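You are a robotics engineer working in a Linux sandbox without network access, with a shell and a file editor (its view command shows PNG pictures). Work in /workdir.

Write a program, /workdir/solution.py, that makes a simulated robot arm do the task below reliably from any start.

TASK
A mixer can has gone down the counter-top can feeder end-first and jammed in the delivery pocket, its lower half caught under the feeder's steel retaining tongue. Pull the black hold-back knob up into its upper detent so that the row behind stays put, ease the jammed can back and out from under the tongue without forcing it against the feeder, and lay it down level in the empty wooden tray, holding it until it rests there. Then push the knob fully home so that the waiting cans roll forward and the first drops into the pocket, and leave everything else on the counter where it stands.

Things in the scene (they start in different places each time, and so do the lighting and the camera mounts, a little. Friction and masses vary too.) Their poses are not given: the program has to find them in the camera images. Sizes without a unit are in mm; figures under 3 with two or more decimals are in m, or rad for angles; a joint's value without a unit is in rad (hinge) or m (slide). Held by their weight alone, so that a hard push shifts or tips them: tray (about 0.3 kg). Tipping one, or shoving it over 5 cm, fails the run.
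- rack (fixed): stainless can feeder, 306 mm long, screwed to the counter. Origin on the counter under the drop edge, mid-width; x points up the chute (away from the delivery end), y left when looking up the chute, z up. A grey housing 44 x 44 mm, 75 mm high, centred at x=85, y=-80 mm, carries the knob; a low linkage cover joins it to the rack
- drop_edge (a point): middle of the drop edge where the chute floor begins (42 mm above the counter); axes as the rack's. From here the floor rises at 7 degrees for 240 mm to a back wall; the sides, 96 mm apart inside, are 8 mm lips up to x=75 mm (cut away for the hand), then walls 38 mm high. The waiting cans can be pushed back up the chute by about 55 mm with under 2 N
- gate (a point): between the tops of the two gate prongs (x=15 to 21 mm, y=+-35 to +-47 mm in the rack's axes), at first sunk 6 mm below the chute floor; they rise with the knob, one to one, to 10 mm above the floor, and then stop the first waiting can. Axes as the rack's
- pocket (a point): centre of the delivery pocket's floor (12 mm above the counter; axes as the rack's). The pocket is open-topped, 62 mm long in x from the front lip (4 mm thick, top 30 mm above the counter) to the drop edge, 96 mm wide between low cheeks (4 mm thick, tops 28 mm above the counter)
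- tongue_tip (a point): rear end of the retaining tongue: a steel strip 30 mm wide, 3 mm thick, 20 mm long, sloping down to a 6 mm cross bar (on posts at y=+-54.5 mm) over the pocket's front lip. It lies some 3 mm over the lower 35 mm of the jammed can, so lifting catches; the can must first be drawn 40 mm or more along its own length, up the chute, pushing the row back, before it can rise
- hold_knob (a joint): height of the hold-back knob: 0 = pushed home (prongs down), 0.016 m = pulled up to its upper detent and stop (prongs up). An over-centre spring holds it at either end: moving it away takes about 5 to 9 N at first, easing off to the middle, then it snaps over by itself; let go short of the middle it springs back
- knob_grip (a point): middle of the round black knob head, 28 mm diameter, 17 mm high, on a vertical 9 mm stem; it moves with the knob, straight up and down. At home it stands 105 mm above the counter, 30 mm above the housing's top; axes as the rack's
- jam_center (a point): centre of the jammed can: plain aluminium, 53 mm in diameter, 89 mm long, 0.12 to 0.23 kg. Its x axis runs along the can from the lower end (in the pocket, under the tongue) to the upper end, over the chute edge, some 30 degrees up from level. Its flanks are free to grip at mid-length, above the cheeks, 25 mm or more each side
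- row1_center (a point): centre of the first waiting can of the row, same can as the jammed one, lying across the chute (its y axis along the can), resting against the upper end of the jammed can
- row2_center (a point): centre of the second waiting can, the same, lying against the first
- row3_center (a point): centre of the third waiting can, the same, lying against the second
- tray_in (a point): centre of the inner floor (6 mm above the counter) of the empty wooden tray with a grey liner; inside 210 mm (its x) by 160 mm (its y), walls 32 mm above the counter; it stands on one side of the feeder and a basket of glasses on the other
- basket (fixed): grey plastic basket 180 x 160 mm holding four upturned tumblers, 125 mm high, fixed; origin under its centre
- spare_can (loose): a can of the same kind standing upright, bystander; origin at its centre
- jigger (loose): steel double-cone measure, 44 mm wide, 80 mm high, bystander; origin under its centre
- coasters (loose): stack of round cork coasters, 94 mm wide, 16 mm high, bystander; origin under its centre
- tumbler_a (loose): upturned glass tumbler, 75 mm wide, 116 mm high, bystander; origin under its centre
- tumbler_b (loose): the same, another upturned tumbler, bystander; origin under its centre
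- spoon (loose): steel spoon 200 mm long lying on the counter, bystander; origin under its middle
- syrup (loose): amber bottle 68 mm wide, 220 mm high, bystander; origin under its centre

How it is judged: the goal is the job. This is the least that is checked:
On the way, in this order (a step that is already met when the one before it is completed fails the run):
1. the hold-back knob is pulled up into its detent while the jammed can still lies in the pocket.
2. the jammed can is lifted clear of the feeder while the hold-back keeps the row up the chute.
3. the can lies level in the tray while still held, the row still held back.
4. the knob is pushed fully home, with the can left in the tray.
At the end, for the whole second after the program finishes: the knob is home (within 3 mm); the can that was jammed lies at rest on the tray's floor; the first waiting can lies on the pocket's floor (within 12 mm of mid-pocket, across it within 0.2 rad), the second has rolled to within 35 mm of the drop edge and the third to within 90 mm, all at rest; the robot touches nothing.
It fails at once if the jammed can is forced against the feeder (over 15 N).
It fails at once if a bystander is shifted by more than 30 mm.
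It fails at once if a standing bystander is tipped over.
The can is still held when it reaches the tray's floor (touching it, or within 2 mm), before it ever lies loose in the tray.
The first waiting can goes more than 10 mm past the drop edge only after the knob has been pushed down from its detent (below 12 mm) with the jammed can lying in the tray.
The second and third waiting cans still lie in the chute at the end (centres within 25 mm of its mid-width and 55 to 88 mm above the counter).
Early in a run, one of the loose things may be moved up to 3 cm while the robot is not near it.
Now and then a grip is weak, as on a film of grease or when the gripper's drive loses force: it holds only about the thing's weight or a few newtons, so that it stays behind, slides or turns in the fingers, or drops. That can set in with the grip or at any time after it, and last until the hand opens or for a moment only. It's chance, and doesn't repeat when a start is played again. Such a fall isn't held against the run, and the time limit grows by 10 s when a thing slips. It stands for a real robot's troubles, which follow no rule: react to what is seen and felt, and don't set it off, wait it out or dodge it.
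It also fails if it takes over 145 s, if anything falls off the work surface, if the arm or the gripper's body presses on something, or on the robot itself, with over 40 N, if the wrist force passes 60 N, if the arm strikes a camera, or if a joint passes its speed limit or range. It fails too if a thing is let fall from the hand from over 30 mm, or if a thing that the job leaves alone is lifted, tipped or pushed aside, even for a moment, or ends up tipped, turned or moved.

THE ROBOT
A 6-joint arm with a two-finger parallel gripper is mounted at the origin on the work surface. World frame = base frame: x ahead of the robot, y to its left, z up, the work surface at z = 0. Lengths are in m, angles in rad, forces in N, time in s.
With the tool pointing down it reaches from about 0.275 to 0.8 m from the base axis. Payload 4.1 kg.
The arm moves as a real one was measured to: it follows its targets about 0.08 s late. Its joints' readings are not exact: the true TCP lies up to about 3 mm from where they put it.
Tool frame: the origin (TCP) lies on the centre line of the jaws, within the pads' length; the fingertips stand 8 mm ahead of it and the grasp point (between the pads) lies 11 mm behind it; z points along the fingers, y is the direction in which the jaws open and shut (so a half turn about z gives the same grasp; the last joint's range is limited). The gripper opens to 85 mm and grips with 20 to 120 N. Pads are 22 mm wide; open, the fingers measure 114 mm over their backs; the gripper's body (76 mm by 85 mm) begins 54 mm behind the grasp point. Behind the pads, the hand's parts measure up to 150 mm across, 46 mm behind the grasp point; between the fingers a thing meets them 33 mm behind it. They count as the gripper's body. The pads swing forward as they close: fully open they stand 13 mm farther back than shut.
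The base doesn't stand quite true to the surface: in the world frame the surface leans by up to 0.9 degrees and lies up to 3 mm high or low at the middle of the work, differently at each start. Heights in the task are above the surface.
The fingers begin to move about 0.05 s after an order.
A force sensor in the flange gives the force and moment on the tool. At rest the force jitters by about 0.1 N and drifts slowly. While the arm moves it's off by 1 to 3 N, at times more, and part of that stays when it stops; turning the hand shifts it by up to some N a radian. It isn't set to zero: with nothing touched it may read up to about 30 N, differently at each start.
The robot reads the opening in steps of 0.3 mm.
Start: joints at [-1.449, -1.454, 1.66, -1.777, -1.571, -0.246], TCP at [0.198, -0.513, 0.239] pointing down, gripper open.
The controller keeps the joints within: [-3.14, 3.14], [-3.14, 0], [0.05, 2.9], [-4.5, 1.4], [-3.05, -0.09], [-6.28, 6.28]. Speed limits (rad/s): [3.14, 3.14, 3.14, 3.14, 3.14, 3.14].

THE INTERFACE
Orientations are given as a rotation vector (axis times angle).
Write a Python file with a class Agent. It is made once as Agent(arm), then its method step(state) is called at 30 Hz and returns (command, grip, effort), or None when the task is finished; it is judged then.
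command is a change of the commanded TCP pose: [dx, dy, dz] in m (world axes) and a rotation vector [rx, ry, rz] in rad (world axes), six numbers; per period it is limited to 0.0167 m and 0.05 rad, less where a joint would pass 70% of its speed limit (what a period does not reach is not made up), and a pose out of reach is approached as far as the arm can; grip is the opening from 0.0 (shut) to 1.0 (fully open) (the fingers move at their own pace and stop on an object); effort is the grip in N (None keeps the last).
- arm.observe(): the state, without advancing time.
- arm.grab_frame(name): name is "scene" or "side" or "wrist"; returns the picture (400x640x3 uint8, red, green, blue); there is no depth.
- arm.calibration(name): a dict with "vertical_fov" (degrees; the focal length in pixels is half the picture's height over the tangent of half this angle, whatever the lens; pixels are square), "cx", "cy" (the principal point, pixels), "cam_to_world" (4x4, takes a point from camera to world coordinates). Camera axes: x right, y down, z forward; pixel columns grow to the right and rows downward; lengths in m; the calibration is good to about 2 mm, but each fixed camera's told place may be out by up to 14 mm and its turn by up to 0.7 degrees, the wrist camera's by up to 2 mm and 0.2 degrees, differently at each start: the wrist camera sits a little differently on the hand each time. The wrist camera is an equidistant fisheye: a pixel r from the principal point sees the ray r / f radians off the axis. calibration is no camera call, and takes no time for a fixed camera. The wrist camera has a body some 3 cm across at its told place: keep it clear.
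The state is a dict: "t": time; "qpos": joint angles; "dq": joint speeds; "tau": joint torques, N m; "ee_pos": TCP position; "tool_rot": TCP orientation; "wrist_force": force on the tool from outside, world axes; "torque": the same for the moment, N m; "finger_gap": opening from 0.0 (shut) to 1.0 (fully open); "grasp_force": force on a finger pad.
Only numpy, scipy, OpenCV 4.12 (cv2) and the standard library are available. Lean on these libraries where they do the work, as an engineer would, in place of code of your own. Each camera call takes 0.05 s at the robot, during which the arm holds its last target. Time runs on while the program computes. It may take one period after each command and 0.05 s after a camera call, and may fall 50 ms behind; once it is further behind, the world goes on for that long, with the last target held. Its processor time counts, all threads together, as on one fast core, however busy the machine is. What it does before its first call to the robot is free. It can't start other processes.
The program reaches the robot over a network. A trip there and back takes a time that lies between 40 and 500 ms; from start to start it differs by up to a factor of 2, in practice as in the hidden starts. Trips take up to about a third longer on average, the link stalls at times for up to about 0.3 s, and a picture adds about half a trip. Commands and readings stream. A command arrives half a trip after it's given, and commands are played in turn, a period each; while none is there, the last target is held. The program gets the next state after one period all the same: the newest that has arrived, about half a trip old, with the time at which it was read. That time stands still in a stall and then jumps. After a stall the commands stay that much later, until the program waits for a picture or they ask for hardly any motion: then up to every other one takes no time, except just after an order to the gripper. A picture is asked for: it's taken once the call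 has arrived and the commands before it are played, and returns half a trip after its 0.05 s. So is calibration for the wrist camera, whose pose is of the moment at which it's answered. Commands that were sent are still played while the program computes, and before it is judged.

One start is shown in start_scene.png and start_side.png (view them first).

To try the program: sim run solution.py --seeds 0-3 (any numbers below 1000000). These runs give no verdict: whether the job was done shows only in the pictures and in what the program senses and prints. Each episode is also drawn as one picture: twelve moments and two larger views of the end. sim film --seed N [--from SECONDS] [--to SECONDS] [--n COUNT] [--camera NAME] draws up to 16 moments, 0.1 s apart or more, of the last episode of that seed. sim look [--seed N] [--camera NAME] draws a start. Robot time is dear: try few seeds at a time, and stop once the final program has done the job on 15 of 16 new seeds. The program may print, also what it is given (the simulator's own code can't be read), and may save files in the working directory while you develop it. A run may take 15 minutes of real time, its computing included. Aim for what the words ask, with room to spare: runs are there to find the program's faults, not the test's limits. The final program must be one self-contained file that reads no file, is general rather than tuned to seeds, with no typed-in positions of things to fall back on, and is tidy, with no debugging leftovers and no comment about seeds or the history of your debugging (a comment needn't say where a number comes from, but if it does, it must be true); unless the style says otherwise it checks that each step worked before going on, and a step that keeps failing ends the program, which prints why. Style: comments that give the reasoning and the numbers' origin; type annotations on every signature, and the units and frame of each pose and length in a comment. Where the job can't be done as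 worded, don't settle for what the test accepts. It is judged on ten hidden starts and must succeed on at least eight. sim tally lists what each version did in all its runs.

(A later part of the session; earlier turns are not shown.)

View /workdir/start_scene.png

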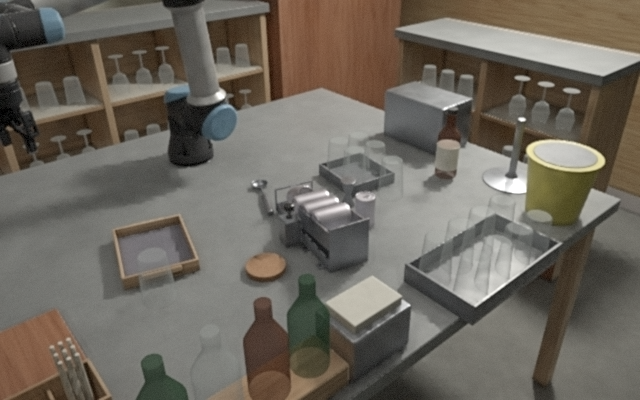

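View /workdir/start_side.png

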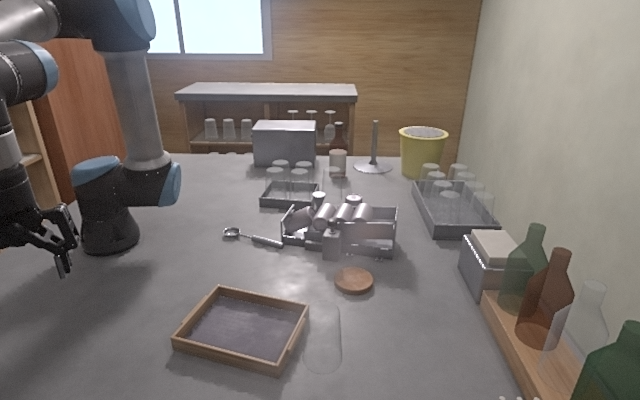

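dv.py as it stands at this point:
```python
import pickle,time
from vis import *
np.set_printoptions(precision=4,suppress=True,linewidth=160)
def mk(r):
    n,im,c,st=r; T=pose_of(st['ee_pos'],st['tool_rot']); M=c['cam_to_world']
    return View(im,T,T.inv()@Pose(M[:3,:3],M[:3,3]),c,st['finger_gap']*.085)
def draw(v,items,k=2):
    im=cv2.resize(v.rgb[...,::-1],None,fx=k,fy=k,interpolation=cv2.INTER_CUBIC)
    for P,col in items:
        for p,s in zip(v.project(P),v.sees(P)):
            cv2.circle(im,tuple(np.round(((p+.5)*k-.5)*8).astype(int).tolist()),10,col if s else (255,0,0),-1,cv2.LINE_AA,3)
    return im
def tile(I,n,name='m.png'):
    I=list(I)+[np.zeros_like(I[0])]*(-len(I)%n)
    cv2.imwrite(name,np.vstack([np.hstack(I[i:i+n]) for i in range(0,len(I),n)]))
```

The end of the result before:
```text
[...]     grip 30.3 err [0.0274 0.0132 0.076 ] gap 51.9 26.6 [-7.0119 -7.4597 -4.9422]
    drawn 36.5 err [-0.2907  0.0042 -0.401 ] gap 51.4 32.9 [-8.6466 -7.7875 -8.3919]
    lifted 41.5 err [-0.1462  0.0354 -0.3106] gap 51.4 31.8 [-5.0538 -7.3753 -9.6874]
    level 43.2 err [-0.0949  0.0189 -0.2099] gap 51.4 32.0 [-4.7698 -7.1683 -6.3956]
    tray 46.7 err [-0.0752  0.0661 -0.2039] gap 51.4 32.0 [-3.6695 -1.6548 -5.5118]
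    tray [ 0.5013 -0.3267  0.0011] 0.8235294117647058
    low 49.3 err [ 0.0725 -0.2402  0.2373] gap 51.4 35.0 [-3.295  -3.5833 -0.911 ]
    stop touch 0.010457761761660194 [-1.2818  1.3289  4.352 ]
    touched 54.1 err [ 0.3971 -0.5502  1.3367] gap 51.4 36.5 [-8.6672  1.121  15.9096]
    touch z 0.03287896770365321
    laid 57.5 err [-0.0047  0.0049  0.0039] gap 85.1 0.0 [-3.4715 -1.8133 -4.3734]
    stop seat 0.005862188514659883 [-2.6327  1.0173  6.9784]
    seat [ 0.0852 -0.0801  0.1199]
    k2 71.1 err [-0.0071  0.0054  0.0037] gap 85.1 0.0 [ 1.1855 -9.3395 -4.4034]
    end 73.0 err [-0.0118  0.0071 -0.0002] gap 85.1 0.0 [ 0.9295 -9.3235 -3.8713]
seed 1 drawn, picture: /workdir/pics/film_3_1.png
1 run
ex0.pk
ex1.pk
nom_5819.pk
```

```bash
cd /workdir; cat >> dv.py <<'E'
def load(f):
    log,pics,info=pickle.load(open(f,'rb'))
    V={}
    for n,im,c,st,mr,mp in pics:
        V[n]=View(im,pose_of(st['ee_pos'],st['tool_rot']),Pose(mr,mp),c,st['finger_gap']*.085)
    return log,V,{k:Pose(*v) for k,v in info.items()}
def lab(im,t):
    im=im.copy(); cv2.putText(im,str(t),(5,20),0,.7,(0,255,255),2); return im
E
python3 -c "
from dv import *
log,V,I=load('d/nom_5819.pk')
tile([lab(v.rgb[...,::-1],n) for n,v in V.items() if n not in('r1','r2','kup')][:18],3)
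for i,(tag,st,p,r) in enumerate(log):
  if tag in('draw','lift','touch','push','seat','kpull','lower') and i%6==0: print(tag,round(st['t'],2),(I['rack'].inv()(st['ee_pos'])*1e3).round(1),round((p[2]-st['ee_pos'][2])*1e3,1),(st['wrist_force']@I['rack'].rot).round(1),round(st['grasp_force']))
"
```

View /workdir/m.png

View /workdir/pics/film_3_1.png

```text
kpull 15.3 [ 85.4 -80.  103.2] 0.8 [ 2.9 -8.9 -3.9] 33
kpull 15.51 [ 85.4 -80.  103.2] 3.8 [ 3.1 -8.8 -3.7] 33
kpull 15.72 [ 85.3 -80.  103.2] 4.8 [ 3.2 -9.2 -3.8] 33
kpull 15.9 [ 85.2 -80.  104.5] 4.8 [  6.  -10.1 -11.4] 33
kpull 16.12 [ 85.2 -80.  107.2] 4.8 [  5.1 -10.2 -10.4] 33
kpull 16.32 [ 85.2 -80.  107.8] 4.8 [  5.4 -10.   -9.4] 33
kpull 16.48 [ 85.2 -80.  109. ] 4.8 [ 4.2 -9.7 -8.8] 33
kpull 16.68 [ 85.3 -80.  112. ] 4.8 [ 2.5 -9.  -4.7] 33
kpull 16.93 [ 85.3 -80.  113. ] 4.8 [ 2.5 -9.  -4.1] 33
kpull 17.12 [ 85.3 -80.  115.4] 3.1 [ 1.4 -8.  -1.6] 34
kpull 17.32 [ 85.4 -80.  118. ] 0.5 [ 0.9 -8.1 -0.7] 34
draw 30.39 [-23.    0.   55.7] 0.7 [-8.4 -5.6 -5.1] 27
draw 30.62 [-23.    0.   55.7] 1.2 [-8.1 -5.7 -4.8] 27
draw 30.82 [-22.6   0.   55.9] 1.2 [-8.8 -6.  -7.1] 27
draw 31.02 [-21.8   0.   56.6] 1.3 [-8.9 -6.2 -7.9] 26
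draw 31.21 [-21.6   0.   56.7] 1.3 [-8.7 -5.9 -7.4] 26
draw 31.33 [-21.4   0.   56.9] 1.3 [-8.8 -6.1 -7.9] 26
draw 31.57 [-20.5   0.   57.7] 1.1 [-8.9 -6.4 -7.9] 26
draw 31.82 [-20.1   0.   58. ] 1.3 [-9.2 -6.1 -7.5] 26
draw 32.02 [-19.8   0.   58.2] 1.3 [-9.  -5.8 -7.7] 26
draw 32.22 [-19.2   0.   58.8] 1.7 [-9.2 -6.1 -7.5] 26
draw 32.37 [-18.8   0.   59.1] 2.7 [-8.9 -6.1 -7.9] 26
draw 32.62 [-18.    0.   59.6] 3.3 [-9.4 -5.9 -7.3] 26
draw 32.77 [-16.6   0.   60.5] 3.4 [-9.6 -5.6 -7. ] 26
draw 33.02 [-13.9   0.1  62.1] 3.0 [-9.3 -5.6 -7.1] 26
draw 33.22 [-11.9   0.1  63.3] 3.1 [-9.3 -5.6 -6.9] 26
draw 33.42 [-10.3   0.1  64.2] 3.3 [-9.3 -5.5 -7.3] 26
draw 33.55 [-9.   0.1 65. ] 3.4 [-9.3 -5.1 -7.3] 26
draw 33.83 [-6.2  0.1 66.7] 2.9 [-8.9 -5.4 -7.3] 26
draw 34.02 [-4.2  0.1 67.9] 3.0 [-9.1 -6.1 -7.6] 27
draw 34.17 [-3.   0.1 68.6] 3.4 [-9.1 -5.7 -7.5] 27
draw 34.31 [-1.6  0.1 69.4] 3.4 [-9.6 -5.8 -7.3] 27
draw 34.61 [ 0.6  0.1 70.8] 3.3 [-9.4 -5.8 -7. ] 27
draw 34.8 [ 2.3  0.1 71.8] 3.4 [-9.2 -6.  -7.3] 27
draw 35.02 [ 4.4  0.1 73. ] 3.2 [-9.5 -6.  -7.1] 27
draw 35.22 [ 6.4  0.1 74.2] 3.3 [-9.4 -5.7 -7.2] 27
draw 35.4 [ 7.9  0.1 75.2] 3.4 [-9.4 -5.6 -7.4] 27
draw 35.57 [ 9.3  0.1 75.9] 3.5 [-11.   -6.   -8.7] 33
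draw 35.82 [11.9  0.1 77.4] 2.2 [-10.4  -6.2  -8.6] 33
lift 36.56 [14.8  0.1 79.1] 1.7 [-10.1  -5.6  -8.6] 33
lift 36.79 [14.8  0.1 79.1] 5.7 [-10.2  -6.1  -8.6] 33
lift 37.01 [14.8  0.1 79.1] 8.4 [-10.1  -5.9  -8.5] 33
lift 37.18 [14.8  0.1 81.5] 8.4 [ -8.4  -5.7 -10.1] 33
lift 37.32 [14.7  0.1 84.2] 8.4 [ -8.2  -5.7 -11.2] 33
lift 37.62 [14.6  0.1 88.2] 8.1 [ -7.4  -5.8 -12. ] 32
lift 37.79 [14.6  0.1 91.2] 8.4 [ -7.7  -6.  -11.8] 32
lift 38.02 [14.6  0.1 94.2] 8.0 [ -7.6  -6.1 -11.6] 32
lift 38.22 [14.6  0.1 96.6] 8.4 [ -7.6  -6.1 -11.8] 32
lift 38.38 [14.7  0.  99.5] 8.4 [ -6.7  -6.3 -10.7] 32
lift 38.62 [ 14.7   0.  103.3] 8.2 [ -6.5  -6.1 -10.5] 32
lift 38.82 [ 14.7   0.  105.6] 8.4 [ -6.6  -6.5 -10.4] 32
lift 38.92 [ 14.7   0.  107.2] 8.4 [ -6.9  -6.  -10.7] 32
lift 39.19 [ 14.7   0.  111.8] 5.1 [ -6.4  -5.7 -10.2] 32
lift 39.38 [ 14.7   0.  112.5] 8.4 [ -6.1  -6.  -10.6] 32
lift 39.62 [ 14.7   0.  114.7] 8.4 [ -6.3  -6.3 -10.4] 32
lift 39.8 [ 14.6   0.  116.6] 8.4 [ -6.6  -5.6 -10.4] 32
lift 40.01 [ 14.7  -0.  120.6] 6.8 [ -6.8  -6.1 -10.8] 32
lift 40.17 [ 14.7  -0.  122.8] 8.4 [ -6.5  -5.7 -10. ] 32
lift 40.4 [ 14.6  -0.  124.9] 8.4 [-6.6 -6.2 -9.9] 32
lift 40.58 [ 14.6  -0.  127.6] 6.9 [ -6.2  -6.3 -10.7] 32
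lift 40.77 [ 14.6  -0.  131. ] 3.6 [ -6.6  -5.8 -10. ] 32
lower 46.77 [-172.  -360.9  171.4] -1.2 [-3.7 -0.6 -5.8] 32
lower 46.92 [-172.  -360.9  171.4] -11.1 [-3.8 -0.5 -5.7] 32
lower 47.17 [-172.  -360.9  171.3] -28.2 [-3.9 -0.5 -5.7] 32
lower 47.38 [-171.5 -360.5  165.7] -44.3 [-4.1 -1.4 -5.1] 32
lower 47.58 [-170.5 -359.8  153.8] -56.0 [-4.  -1.9 -5.1] 32
lower 47.77 [-169.1 -358.7  137. ] -61.9 [-3.6 -0.  -5. ] 32
lower 47.98 [-167.1 -357.1  113.5] -57.4 [-3.4 -1.  -5.6] 32
lower 48.11 [-165.8 -356.1   97.8] -54.3 [-3.7 -1.8 -5.8] 32
lower 48.36 [-163.4 -354.6   70.2] -30.4 [-4.  -3.7  1.7] 33
lower 48.58 [-161.7 -353.5   51.7] -11.9 [-3.4 -3.4 -0.8] 35
touch 49.48 [-160.8 -352.7   40.1] -0.9 [-3.7 -2.7 -0.9] 35
touch 49.67 [-160.8 -352.7   40. ] -1.7 [-4.  -2.8 -1.2] 35
touch 49.87 [-160.8 -352.7   39.8] -1.7 [-3.7 -3.  -0.9] 35
touch 50.08 [-160.8 -352.7   39. ] -1.7 [-3.8 -3.1 -1. ] 35
touch 50.27 [-160.8 -352.7   38.5] -1.7 [-3.8 -3.2 -1.2] 35
touch 50.48 [-160.8 -352.7   37.8] -1.7 [-3.8 -2.9 -0.8] 35
touch 50.63 [-160.8 -352.7   37.4] -1.7 [-3.5 -3.2 -0.7] 35
touch 50.86 [-160.8 -352.7   37. ] -1.7 [-3.6 -3.3 -1. ] 35
touch 51.0 [-160.7 -352.7   36.5] -1.7 [-3.3 -2.9 -1.1] 35
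touch 51.25 [-160.7 -352.7   35.7] -1.7 [-3.6 -3.2 -1.1] 35
touch 51.42 [-160.7 -352.7   35.5] -1.7 [-3.6 -2.6 -1.2] 35
touch 51.64 [-160.7 -352.7   34.7] -1.7 [-3.7 -2.9 -1.6] 35
touch 51.86 [-160.7 -352.7   34.1] -1.7 [-3.6 -2.9 -1.2] 35
touch 52.06 [-160.7 -352.7   33.8] -1.7 [-3.7 -2.8 -1.8] 35
touch 52.27 [-160.7 -352.7   32.8] -1.7 [-3.7 -3.  -1.8] 35
touch 52.45 [-160.7 -352.7   32.5] -1.7 [-3.3 -2.8 -1.3] 35
touch 52.62 [-160.7 -352.7   32.1] -1.7 [-3.6 -3.1 -1.5] 35
touch 52.88 [-160.7 -352.7   31.2] -1.3 [-3.8 -2.6 -0.6] 35
touch 53.08 [-160.7 -352.7   31.1] -1.7 [-4.2 -2.4  0.2] 35
touch 53.29 [-160.7 -352.8   31. ] -1.6 [-6.2  0.1  6.6] 36
push 62.97 [ 85.1 -80.  170.8] -27.8 [-0.7 -9.3 -2.7] 0
push 63.54 [ 85.  -80.  143.5] -3.5 [-0.8 -9.3 -3.8] 0
push 63.74 [ 85.  -80.  143.5] -5.0 [-0.8 -9.3 -3.3] 0
push 63.99 [ 85.  -80.  141.5] -4.9 [-0.7 -9.  -3.3] 0
push 64.17 [ 85. -80. 139.] -4.9 [-1.6 -9.1 -3.8] 0
push 64.38 [ 85.  -80.  137.7] -4.9 [-1.3 -9.  -3.2] 0
push 64.56 [ 85. -80. 136.] -4.9 [-2.9 -8.9  1.5] 2
push 64.72 [ 85.  -80.  134.7] -4.9 [-3.  -8.1  1.3] 2
push 65.0 [ 85.  -80.  132.3] -4.2 [-2.9 -8.2 -0.3] 2
push 65.19 [ 85.  -80.  130.6] -4.9 [-2.3 -8.8 -1.9] 1
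push 65.39 [ 85.  -80.  129.2] -4.7 [-0.8 -9.1 -3.7] 0
push 65.56 [ 85.  -80.  127.5] -3.0 [-0.7 -9.  -3.8] 0
seat 66.21 [ 85.  -80.  124.5] -0.8 [-1.1 -9.1 -3.4] 0
seat 66.42 [ 85.  -80.  124.5] -1.5 [-1.5 -9.1 -3.4] 0
seat 66.61 [ 85. -80. 124.] -1.5 [-1.2 -8.9 -3.3] 0
seat 66.8 [ 85.  -80.  123.3] -1.5 [-1.4 -8.8 -3.6] 0
seat 67.01 [ 85.  -80.  122.9] -1.5 [-1.4 -8.9 -3.4] 0
seat 67.22 [ 85.  -80.  122.1] -1.5 [-0.8 -9.  -3.3] 0
seat 67.41 [ 85.  -80.  121.5] -1.5 [-1.2 -9.1 -3.5] 0
seat 67.59 [ 85. -80. 121.] -1.5 [-1.6 -8.9 -3.7] 0
seat 67.73 [ 85.  -80.  120.5] -1.5 [-1.2 -8.9 -3.4] 0
seat 68.01 [ 85.1 -80.  120.2] -1.5 [-3.  -8.2  1.5] 3
seat 68.17 [ 85.1 -80.  120. ] -1.4 [-5.  -7.   6.4] 5
```

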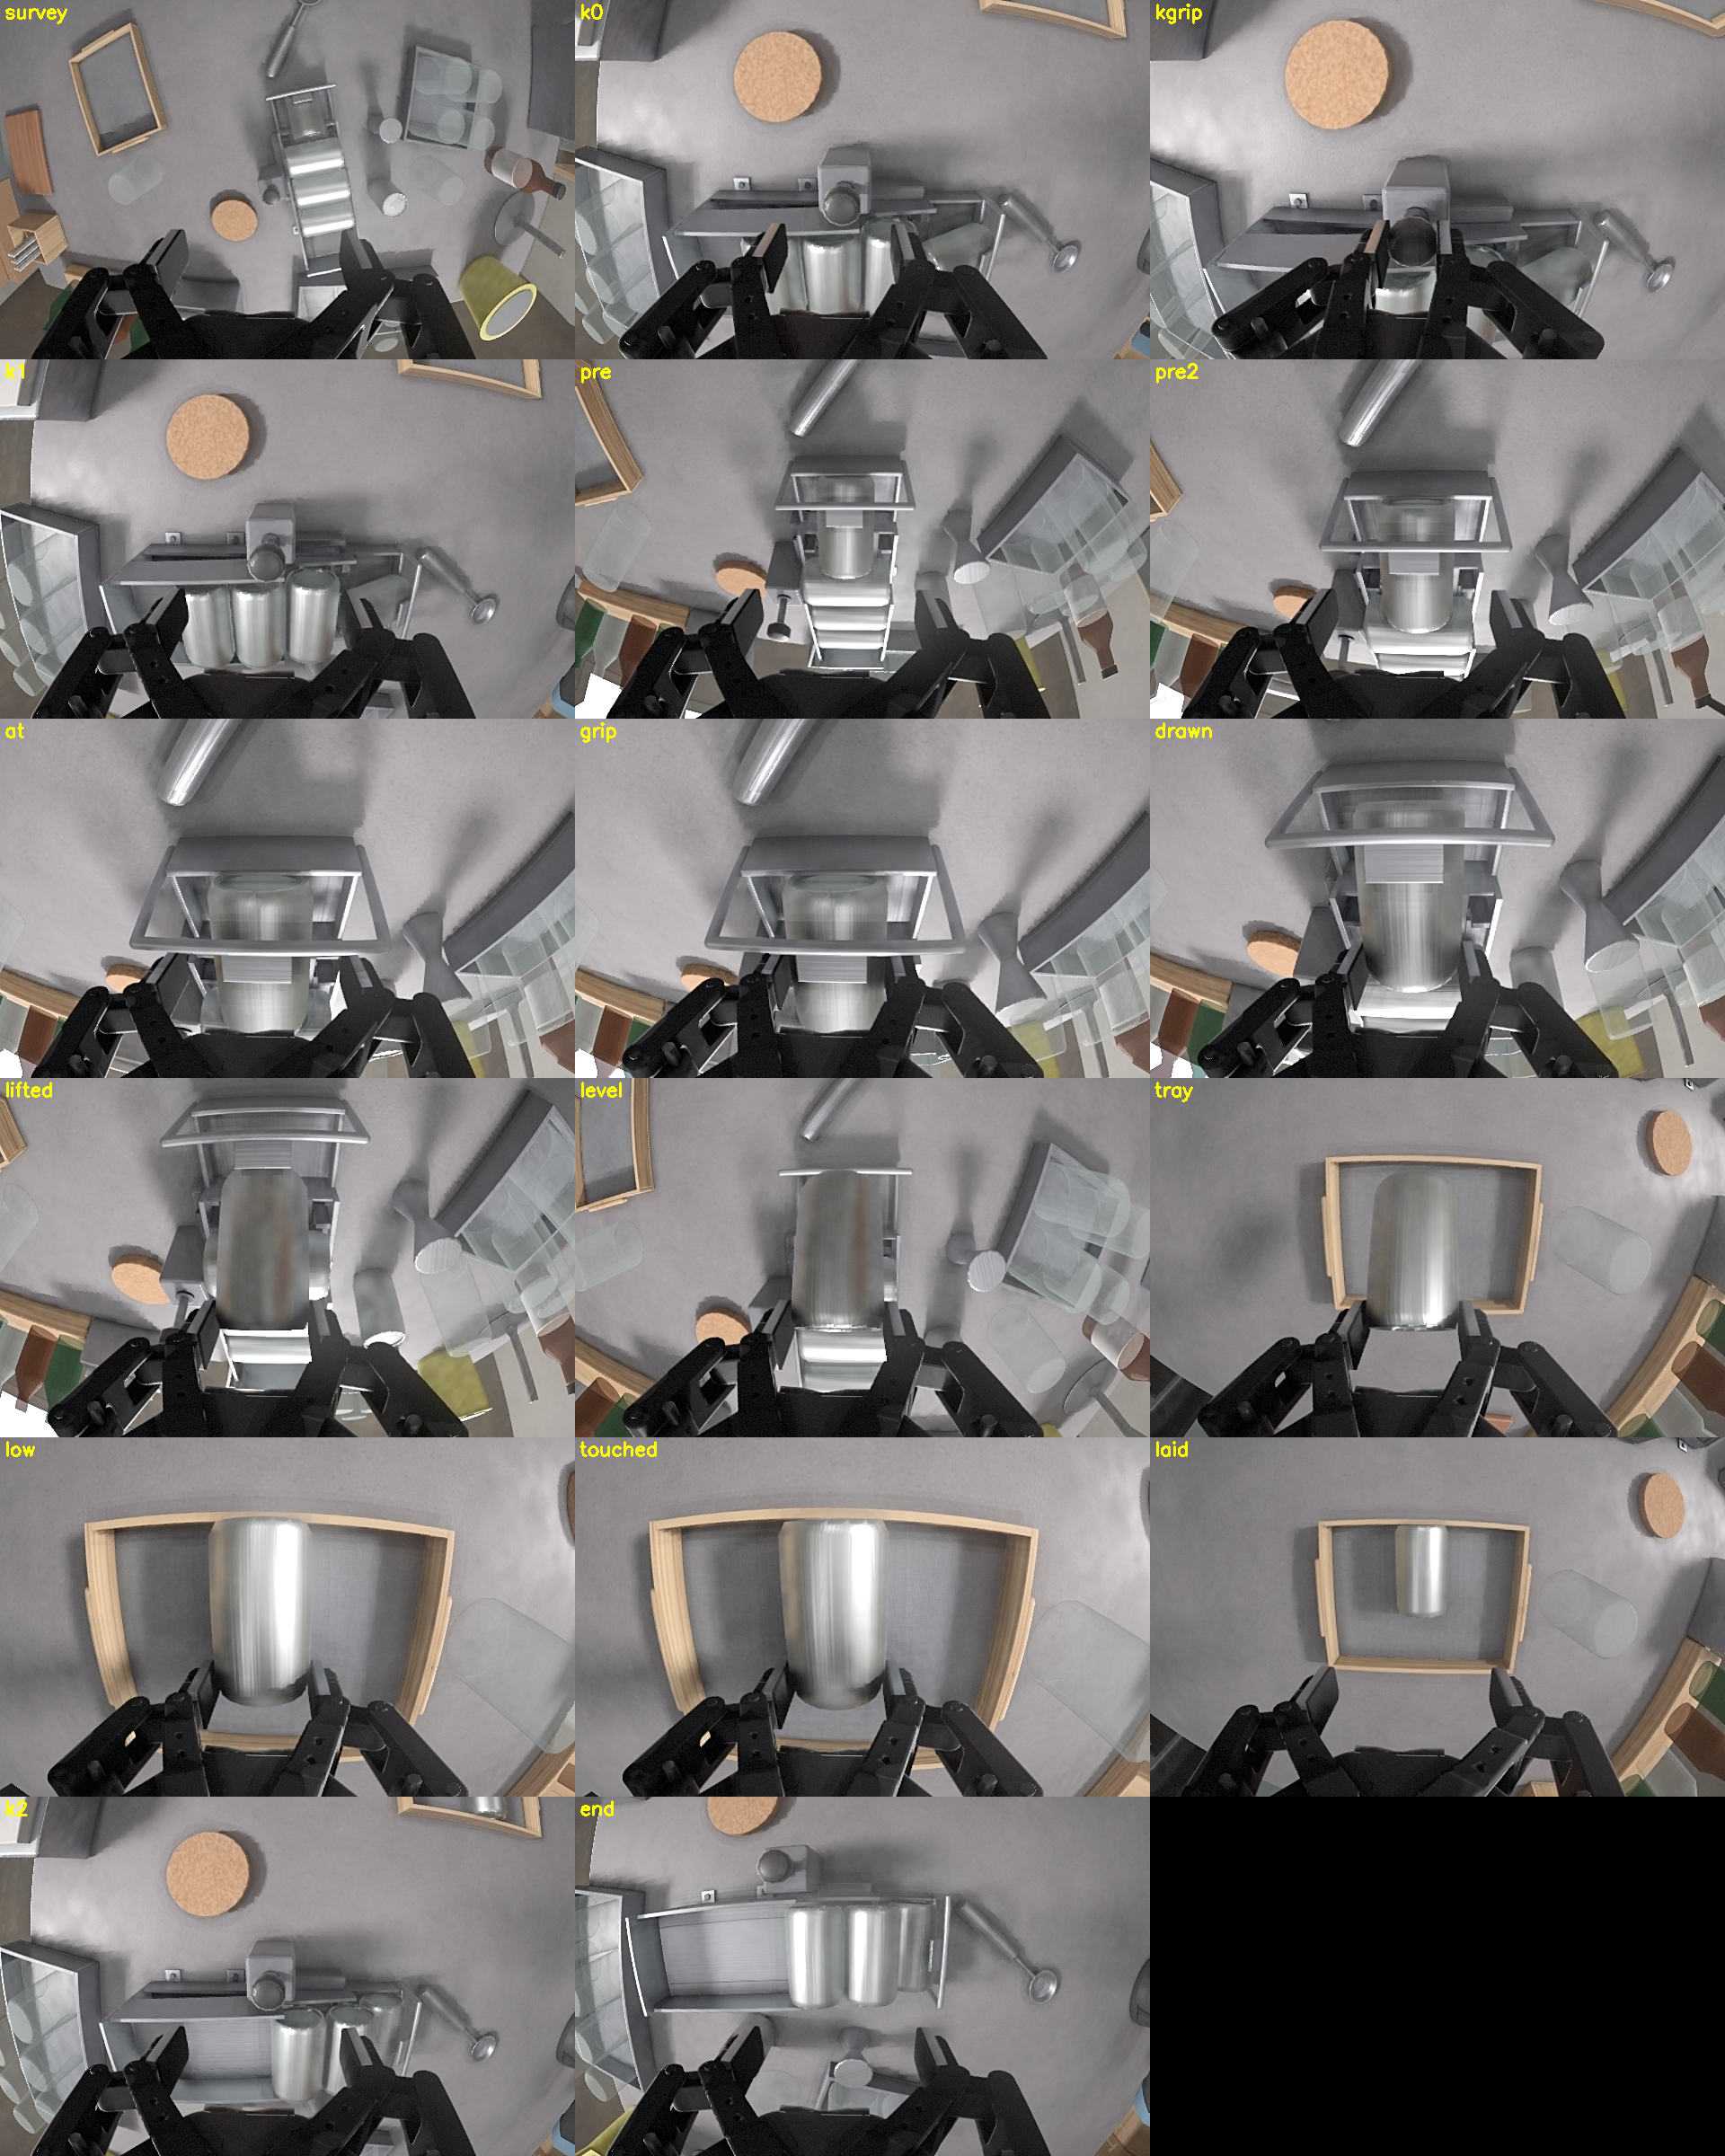

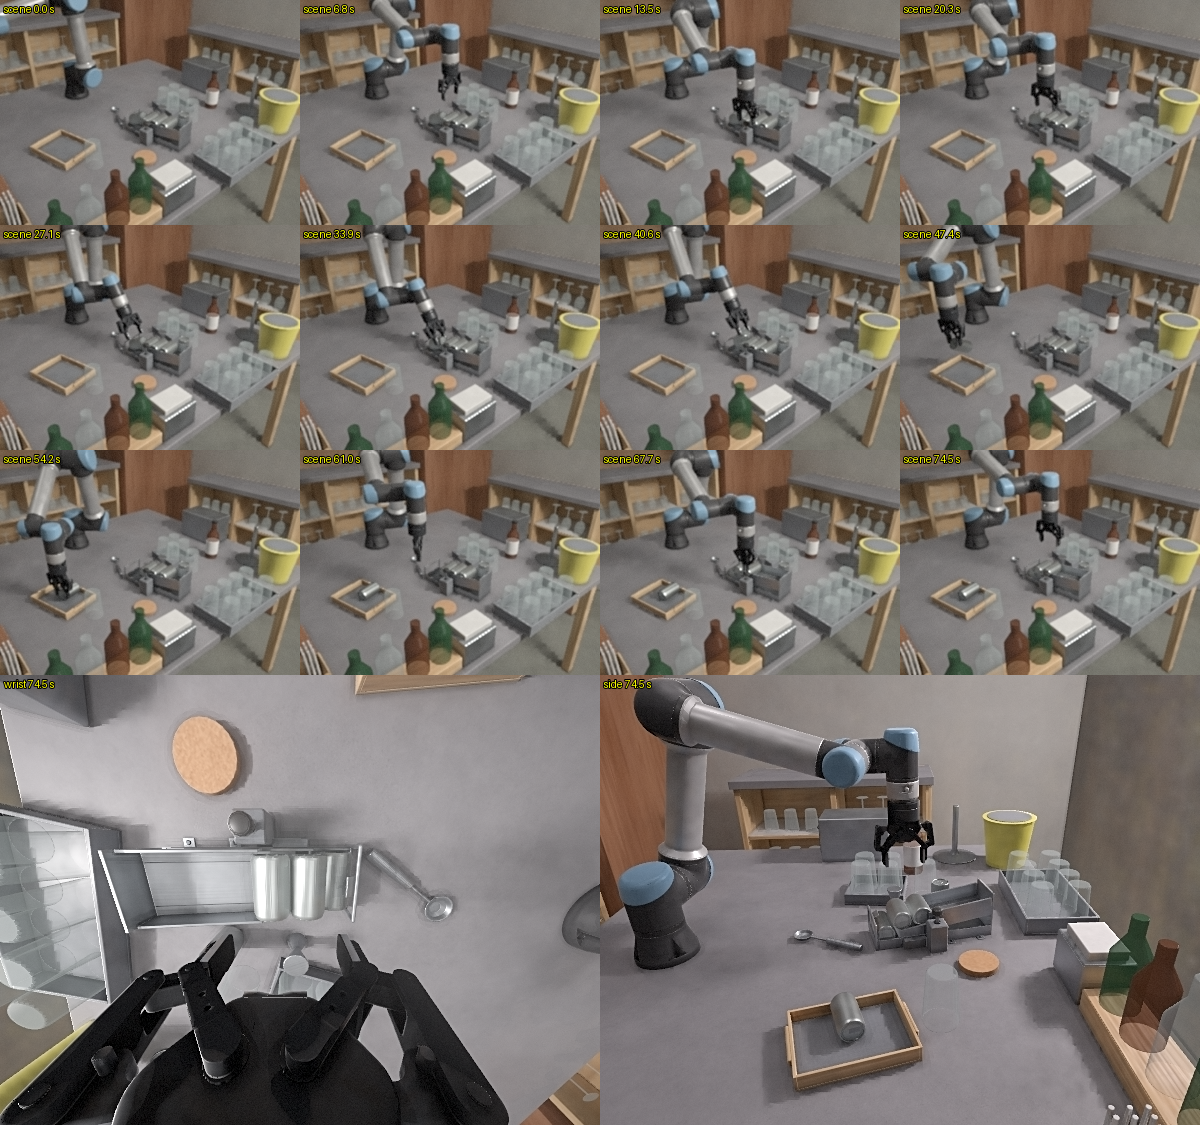

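```bash
cd /workdir; sim run dev.py --seeds 2-5 | cut -c1-130 | grep -v -E "^    (r1|r2|k0|k1|pre|at|k2|end|laid)"; ls d
```

```text
seed 2: ran (84.58 s, 0.48 s of it while the program computed)
  peaks (forces smoothed over 0.04 s; joint_speed as a share of its limit): {'wrist_N': 21.12, 'joint_speed': 0.55}
  printed:
    survey 4.5 err [-0.003  -0.0046 -0.0049] gap 85.1 0.0 [ -3.1195  -4.3338 -13.0602]
    [ 0.56  -0.034  0.   ] 0.04363323129985824 0.6258332133293152 [ 0.478 -0.337  0.   ] 0.24434609527920612 0.7374915480613708
    [ 0.562  -0.0327  0.0004] [ 0.0077 -0.0027  0.0453] 0.7837837837837838 [ 0.0009 -0.0007  0.    ]
    kgrip 16.4 err [0.2861 0.0109 0.2021] gap 26.7 33.4 [  2.436   -3.6847 -12.3649]
    kup 19.8 err [ 0.2593 -0.0834  0.4741] gap 26.7 33.7 [-0.253  -3.6227 -9.7852]
    grip 33.5 err [ 0.0211 -0.0182  0.1163] gap 51.6 33.7 [ -5.8868  -3.6483 -10.3792]
    drawn 42.1 err [-0.2706  0.0618 -0.3784] gap 51.4 31.5 [ -5.2902  -3.6028 -16.2313]
    lifted 48.3 err [-0.1349  0.0595 -0.2847] gap 51.4 31.8 [ -2.3954  -3.5704 -17.2311]
    level 50.2 err [-0.094   0.0366 -0.1893] gap 51.1 32.0 [ -2.9261  -3.8406 -15.6943]
    tray 53.5 err [-0.0693  0.0693 -0.192 ] gap 51.1 32.0 [ -2.804   -1.2639 -15.513 ]
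    tray [ 0.4825 -0.3372 -0.0067] 0.7411764705882353
    low 56.6 err [ 0.06   -0.2091  0.1954] gap 51.4 34.9 [ -3.2394  -3.3553 -11.0133]
    stop touch 0.0076402089851751506 [-0.8995  0.9814  4.1183]
    touched 61.4 err [ 0.3686 -0.5718  1.2899] gap 51.4 36.4 [-8.098   1.1492  6.6442]
    touch z 0.03564967500659587
    stop seat 0.005838610092414209 [-2.9378  1.0715  5.9174]
    seat [ 0.0852 -0.0801  0.1198]
seed 3: ran (85.18 s, 0.7 s of it while the program computed)
  peaks (forces smoothed over 0.04 s; joint_speed as a share of its limit): {'wrist_N': 18.57, 'joint_speed': 0.55}
  printed:
    survey 4.3 err [-0.003   0.0026 -0.0049] gap 85.1 0.0 [ 3.8943 -2.4621  0.0987]
    [0.605 0.008 0.   ] 0.21816615649929116 0.4916990399360657 [ 0.439 -0.331  0.   ] -0.03490658503988659 0.6842948794364929
    [0.6055 0.0104 0.0008] [ 0.0066 -0.0107  0.2208] 0.7810650887573964 [-0.0007 -0.0008  0.    ]
    kgrip 16.7 err [-0.1441 -0.0553  0.1273] gap 26.7 32.5 [ 0.8378 -0.5518  3.3609]
    kup 20.2 err [-0.2507 -0.0704  0.1895] gap 26.7 32.7 [-1.3823 -0.0349  3.8595]
    grip 34.2 err [ 0.0598 -0.1656  0.1473] gap 51.6 34.0 [ 1.5314 -3.3502  3.4689]
    drawn 42.7 err [-0.2109  0.0048 -0.3012] gap 51.6 33.6 [ 2.1289 -2.3945 -1.2384]
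    lifted 48.7 err [-0.14    0.0223 -0.259 ] gap 51.6 33.5 [ 4.2998 -1.9488 -2.1751]
    level 50.6 err [-0.0999  0.0257 -0.2016] gap 51.6 33.4 [ 4.1864 -1.8468 -2.146 ]
    tray 54.2 err [-0.066   0.0883 -0.1774] gap 51.6 33.4 [ 4.3742 -1.6289 -1.7917]
    tray [ 0.4448 -0.3308 -0.0065] 0.7215189873417721
    low 57.1 err [-0.0829  0.1074 -0.1518] gap 51.6 33.4 [ 4.0414 -2.1211 -1.369 ]
    stop touch 0.010628097459468145 [-1.2338  0.9483  5.2924]
    touched 63.5 err [ 0.39   -0.4635  1.0637] gap 51.6 35.3 [-0.2072  1.454  18.4546]
    touch z 0.032435569684895846
    stop seat 0.005793188378411845 [-2.5963  0.4636  5.5388]
    seat [ 0.0852 -0.0801  0.1199]
seed 4: ran (70.2 s, 0.47 s of it while the program computed)
  peaks (forces smoothed over 0.04 s; joint_speed as a share of its limit): {'wrist_N': 22.84, 'joint_speed': 0.55}
  printed:
    survey 4.0 err [ 0.0001  0.0019 -0.0037] gap 85.1 0.0 [-8.8613  3.878  -3.3693]
    [0.608 0.005 0.   ] -0.21816615649929116 0.47204121947288513 [0.478 0.32  0.   ] -0.24434609527920612 0.6345257759094238
    [0.6073 0.0045 0.0027] [ 0.0063  0.0055 -0.2104] 0.6534090909090909 [-0.0006 -0.0011  0.0002]
    kgrip 14.7 err [-0.0902  0.0079  0.1187] gap 26.7 33.0 [-13.566    1.3399  -0.1986]
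    kup 17.5 err [-0.0838  0.0989  0.2626] gap 26.7 33.2 [-14.97     2.2178   0.9133]
    grip 29.5 err [ 0.     -0.0016  0.0145] gap 52.4 7.5 [-9.2627  3.6091 -3.0553]
    drawn 35.7 err [-0.2808  0.1057 -0.3874] gap 51.4 35.8 [-11.8027   4.6033  -5.5506]
    lifted 40.6 err [-0.0903 -0.0106 -0.2509] gap 51.4 34.7 [-7.466   3.7371 -7.1292]
    level 42.3 err [-0.0667  0.0138 -0.1634] gap 51.4 34.4 [-8.402   4.1297 -4.693 ]
    tray 45.6 err [-0.079  -0.0147 -0.1451] gap 51.4 34.4 [-11.4218   0.2244  -4.8567]
    tray [0.4822 0.3138 0.0007] 0.7411764705882353
    low 48.2 err [0.1478 0.1856 0.2487] gap 51.4 36.1 [-10.8866   2.7652  -0.5132]
    stop touch 0.010200070543698167 [-1.6749 -0.5811  5.227 ]
    touched 52.8 err [0.5399 0.3864 1.3454] gap 51.4 37.7 [-17.7064  -0.5812  19.1537]
    touch z 0.03314533076222065
    stop seat 0.0023788238861335784 [-2.1967  0.454   6.601 ]
    seat [ 0.0852 -0.08    0.1234]
seed 5: ran (83.17 s, 0.67 s of it while the program computed)
  peaks (forces smoothed over 0.04 s; joint_speed as a share of its limit): {'wrist_N': 17.76, 'joint_speed': 0.55}
  printed:
    survey 4.3 err [-0.0039  0.0028 -0.0072] gap 85.1 0.0 [  5.146  -13.8347  -2.0364]
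    [0.596 0.038 0.   ] -0.1308996938995747 0.4943496286869049 [0.49  0.335 0.   ] -0.24434609527920612 0.662406325340271
    [ 0.5987  0.0367 -0.0003] [ 0.0085  0.0011 -0.1125] 0.8418079096045198 [-0.0017 -0.0016 -0.    ]
    kgrip 16.1 err [ 0.2189 -0.0251  0.1751] gap 26.7 33.3 [  5.203  -11.35    -1.2955]
    kup 19.5 err [ 0.2041 -0.1389  0.4625] gap 26.7 33.7 [  3.0233 -11.5701   1.7325]
    grip 33.2 err [ 0.0234 -0.0223  0.1326] gap 51.6 33.3 [  0.0815 -13.9686   1.8791]
    drawn 41.5 err [-0.1964  0.059  -0.2621] gap 51.6 33.0 [  0.6606 -13.2357  -2.1642]
    lifted 47.3 err [-0.1101  0.0212 -0.2046] gap 51.6 32.9 [  2.5436 -13.3677  -2.874 ]
    level 49.3 err [-0.0766  0.0194 -0.1457] gap 51.6 32.8 [  5.3877 -13.8947  -4.0487]
    tray 52.8 err [-0.075  -0.0223 -0.1382] gap 51.6 32.9 [  3.7498 -11.7066  -3.4973]
    tray [0.4965 0.3291 0.0016] 0.7228915662650602
    low 55.7 err [-0.0957 -0.0245 -0.1306] gap 51.6 32.8 [  3.67   -10.8529  -3.3034]
    stop touch 0.011931868102395464 [-1.4564 -0.801   4.6859]
    touched 62.5 err [0.5085 0.2146 1.1139] gap 51.6 34.5 [ -1.1819 -13.4043  14.4412]
    touch z 0.03118207846595448
    stop seat 0.005007046508247446 [-2.1776  0.6141  6.0462]
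    seat [ 0.0852 -0.08    0.1207]
seed 2 drawn, picture: /workdir/pics/film_7_2.png
seed 3 drawn, picture: /workdir/pics/film_7_3.png
seed 4 drawn, picture: /workdir/pics/film_7_4.png
seed 5 drawn, picture: /workdir/pics/film_7_5.png
4 run
ex0.pk
ex1.pk
nom_5619.pk
nom_5819.pk
nom_5987.pk
nom_6055.pk
nom_6072.pk
```

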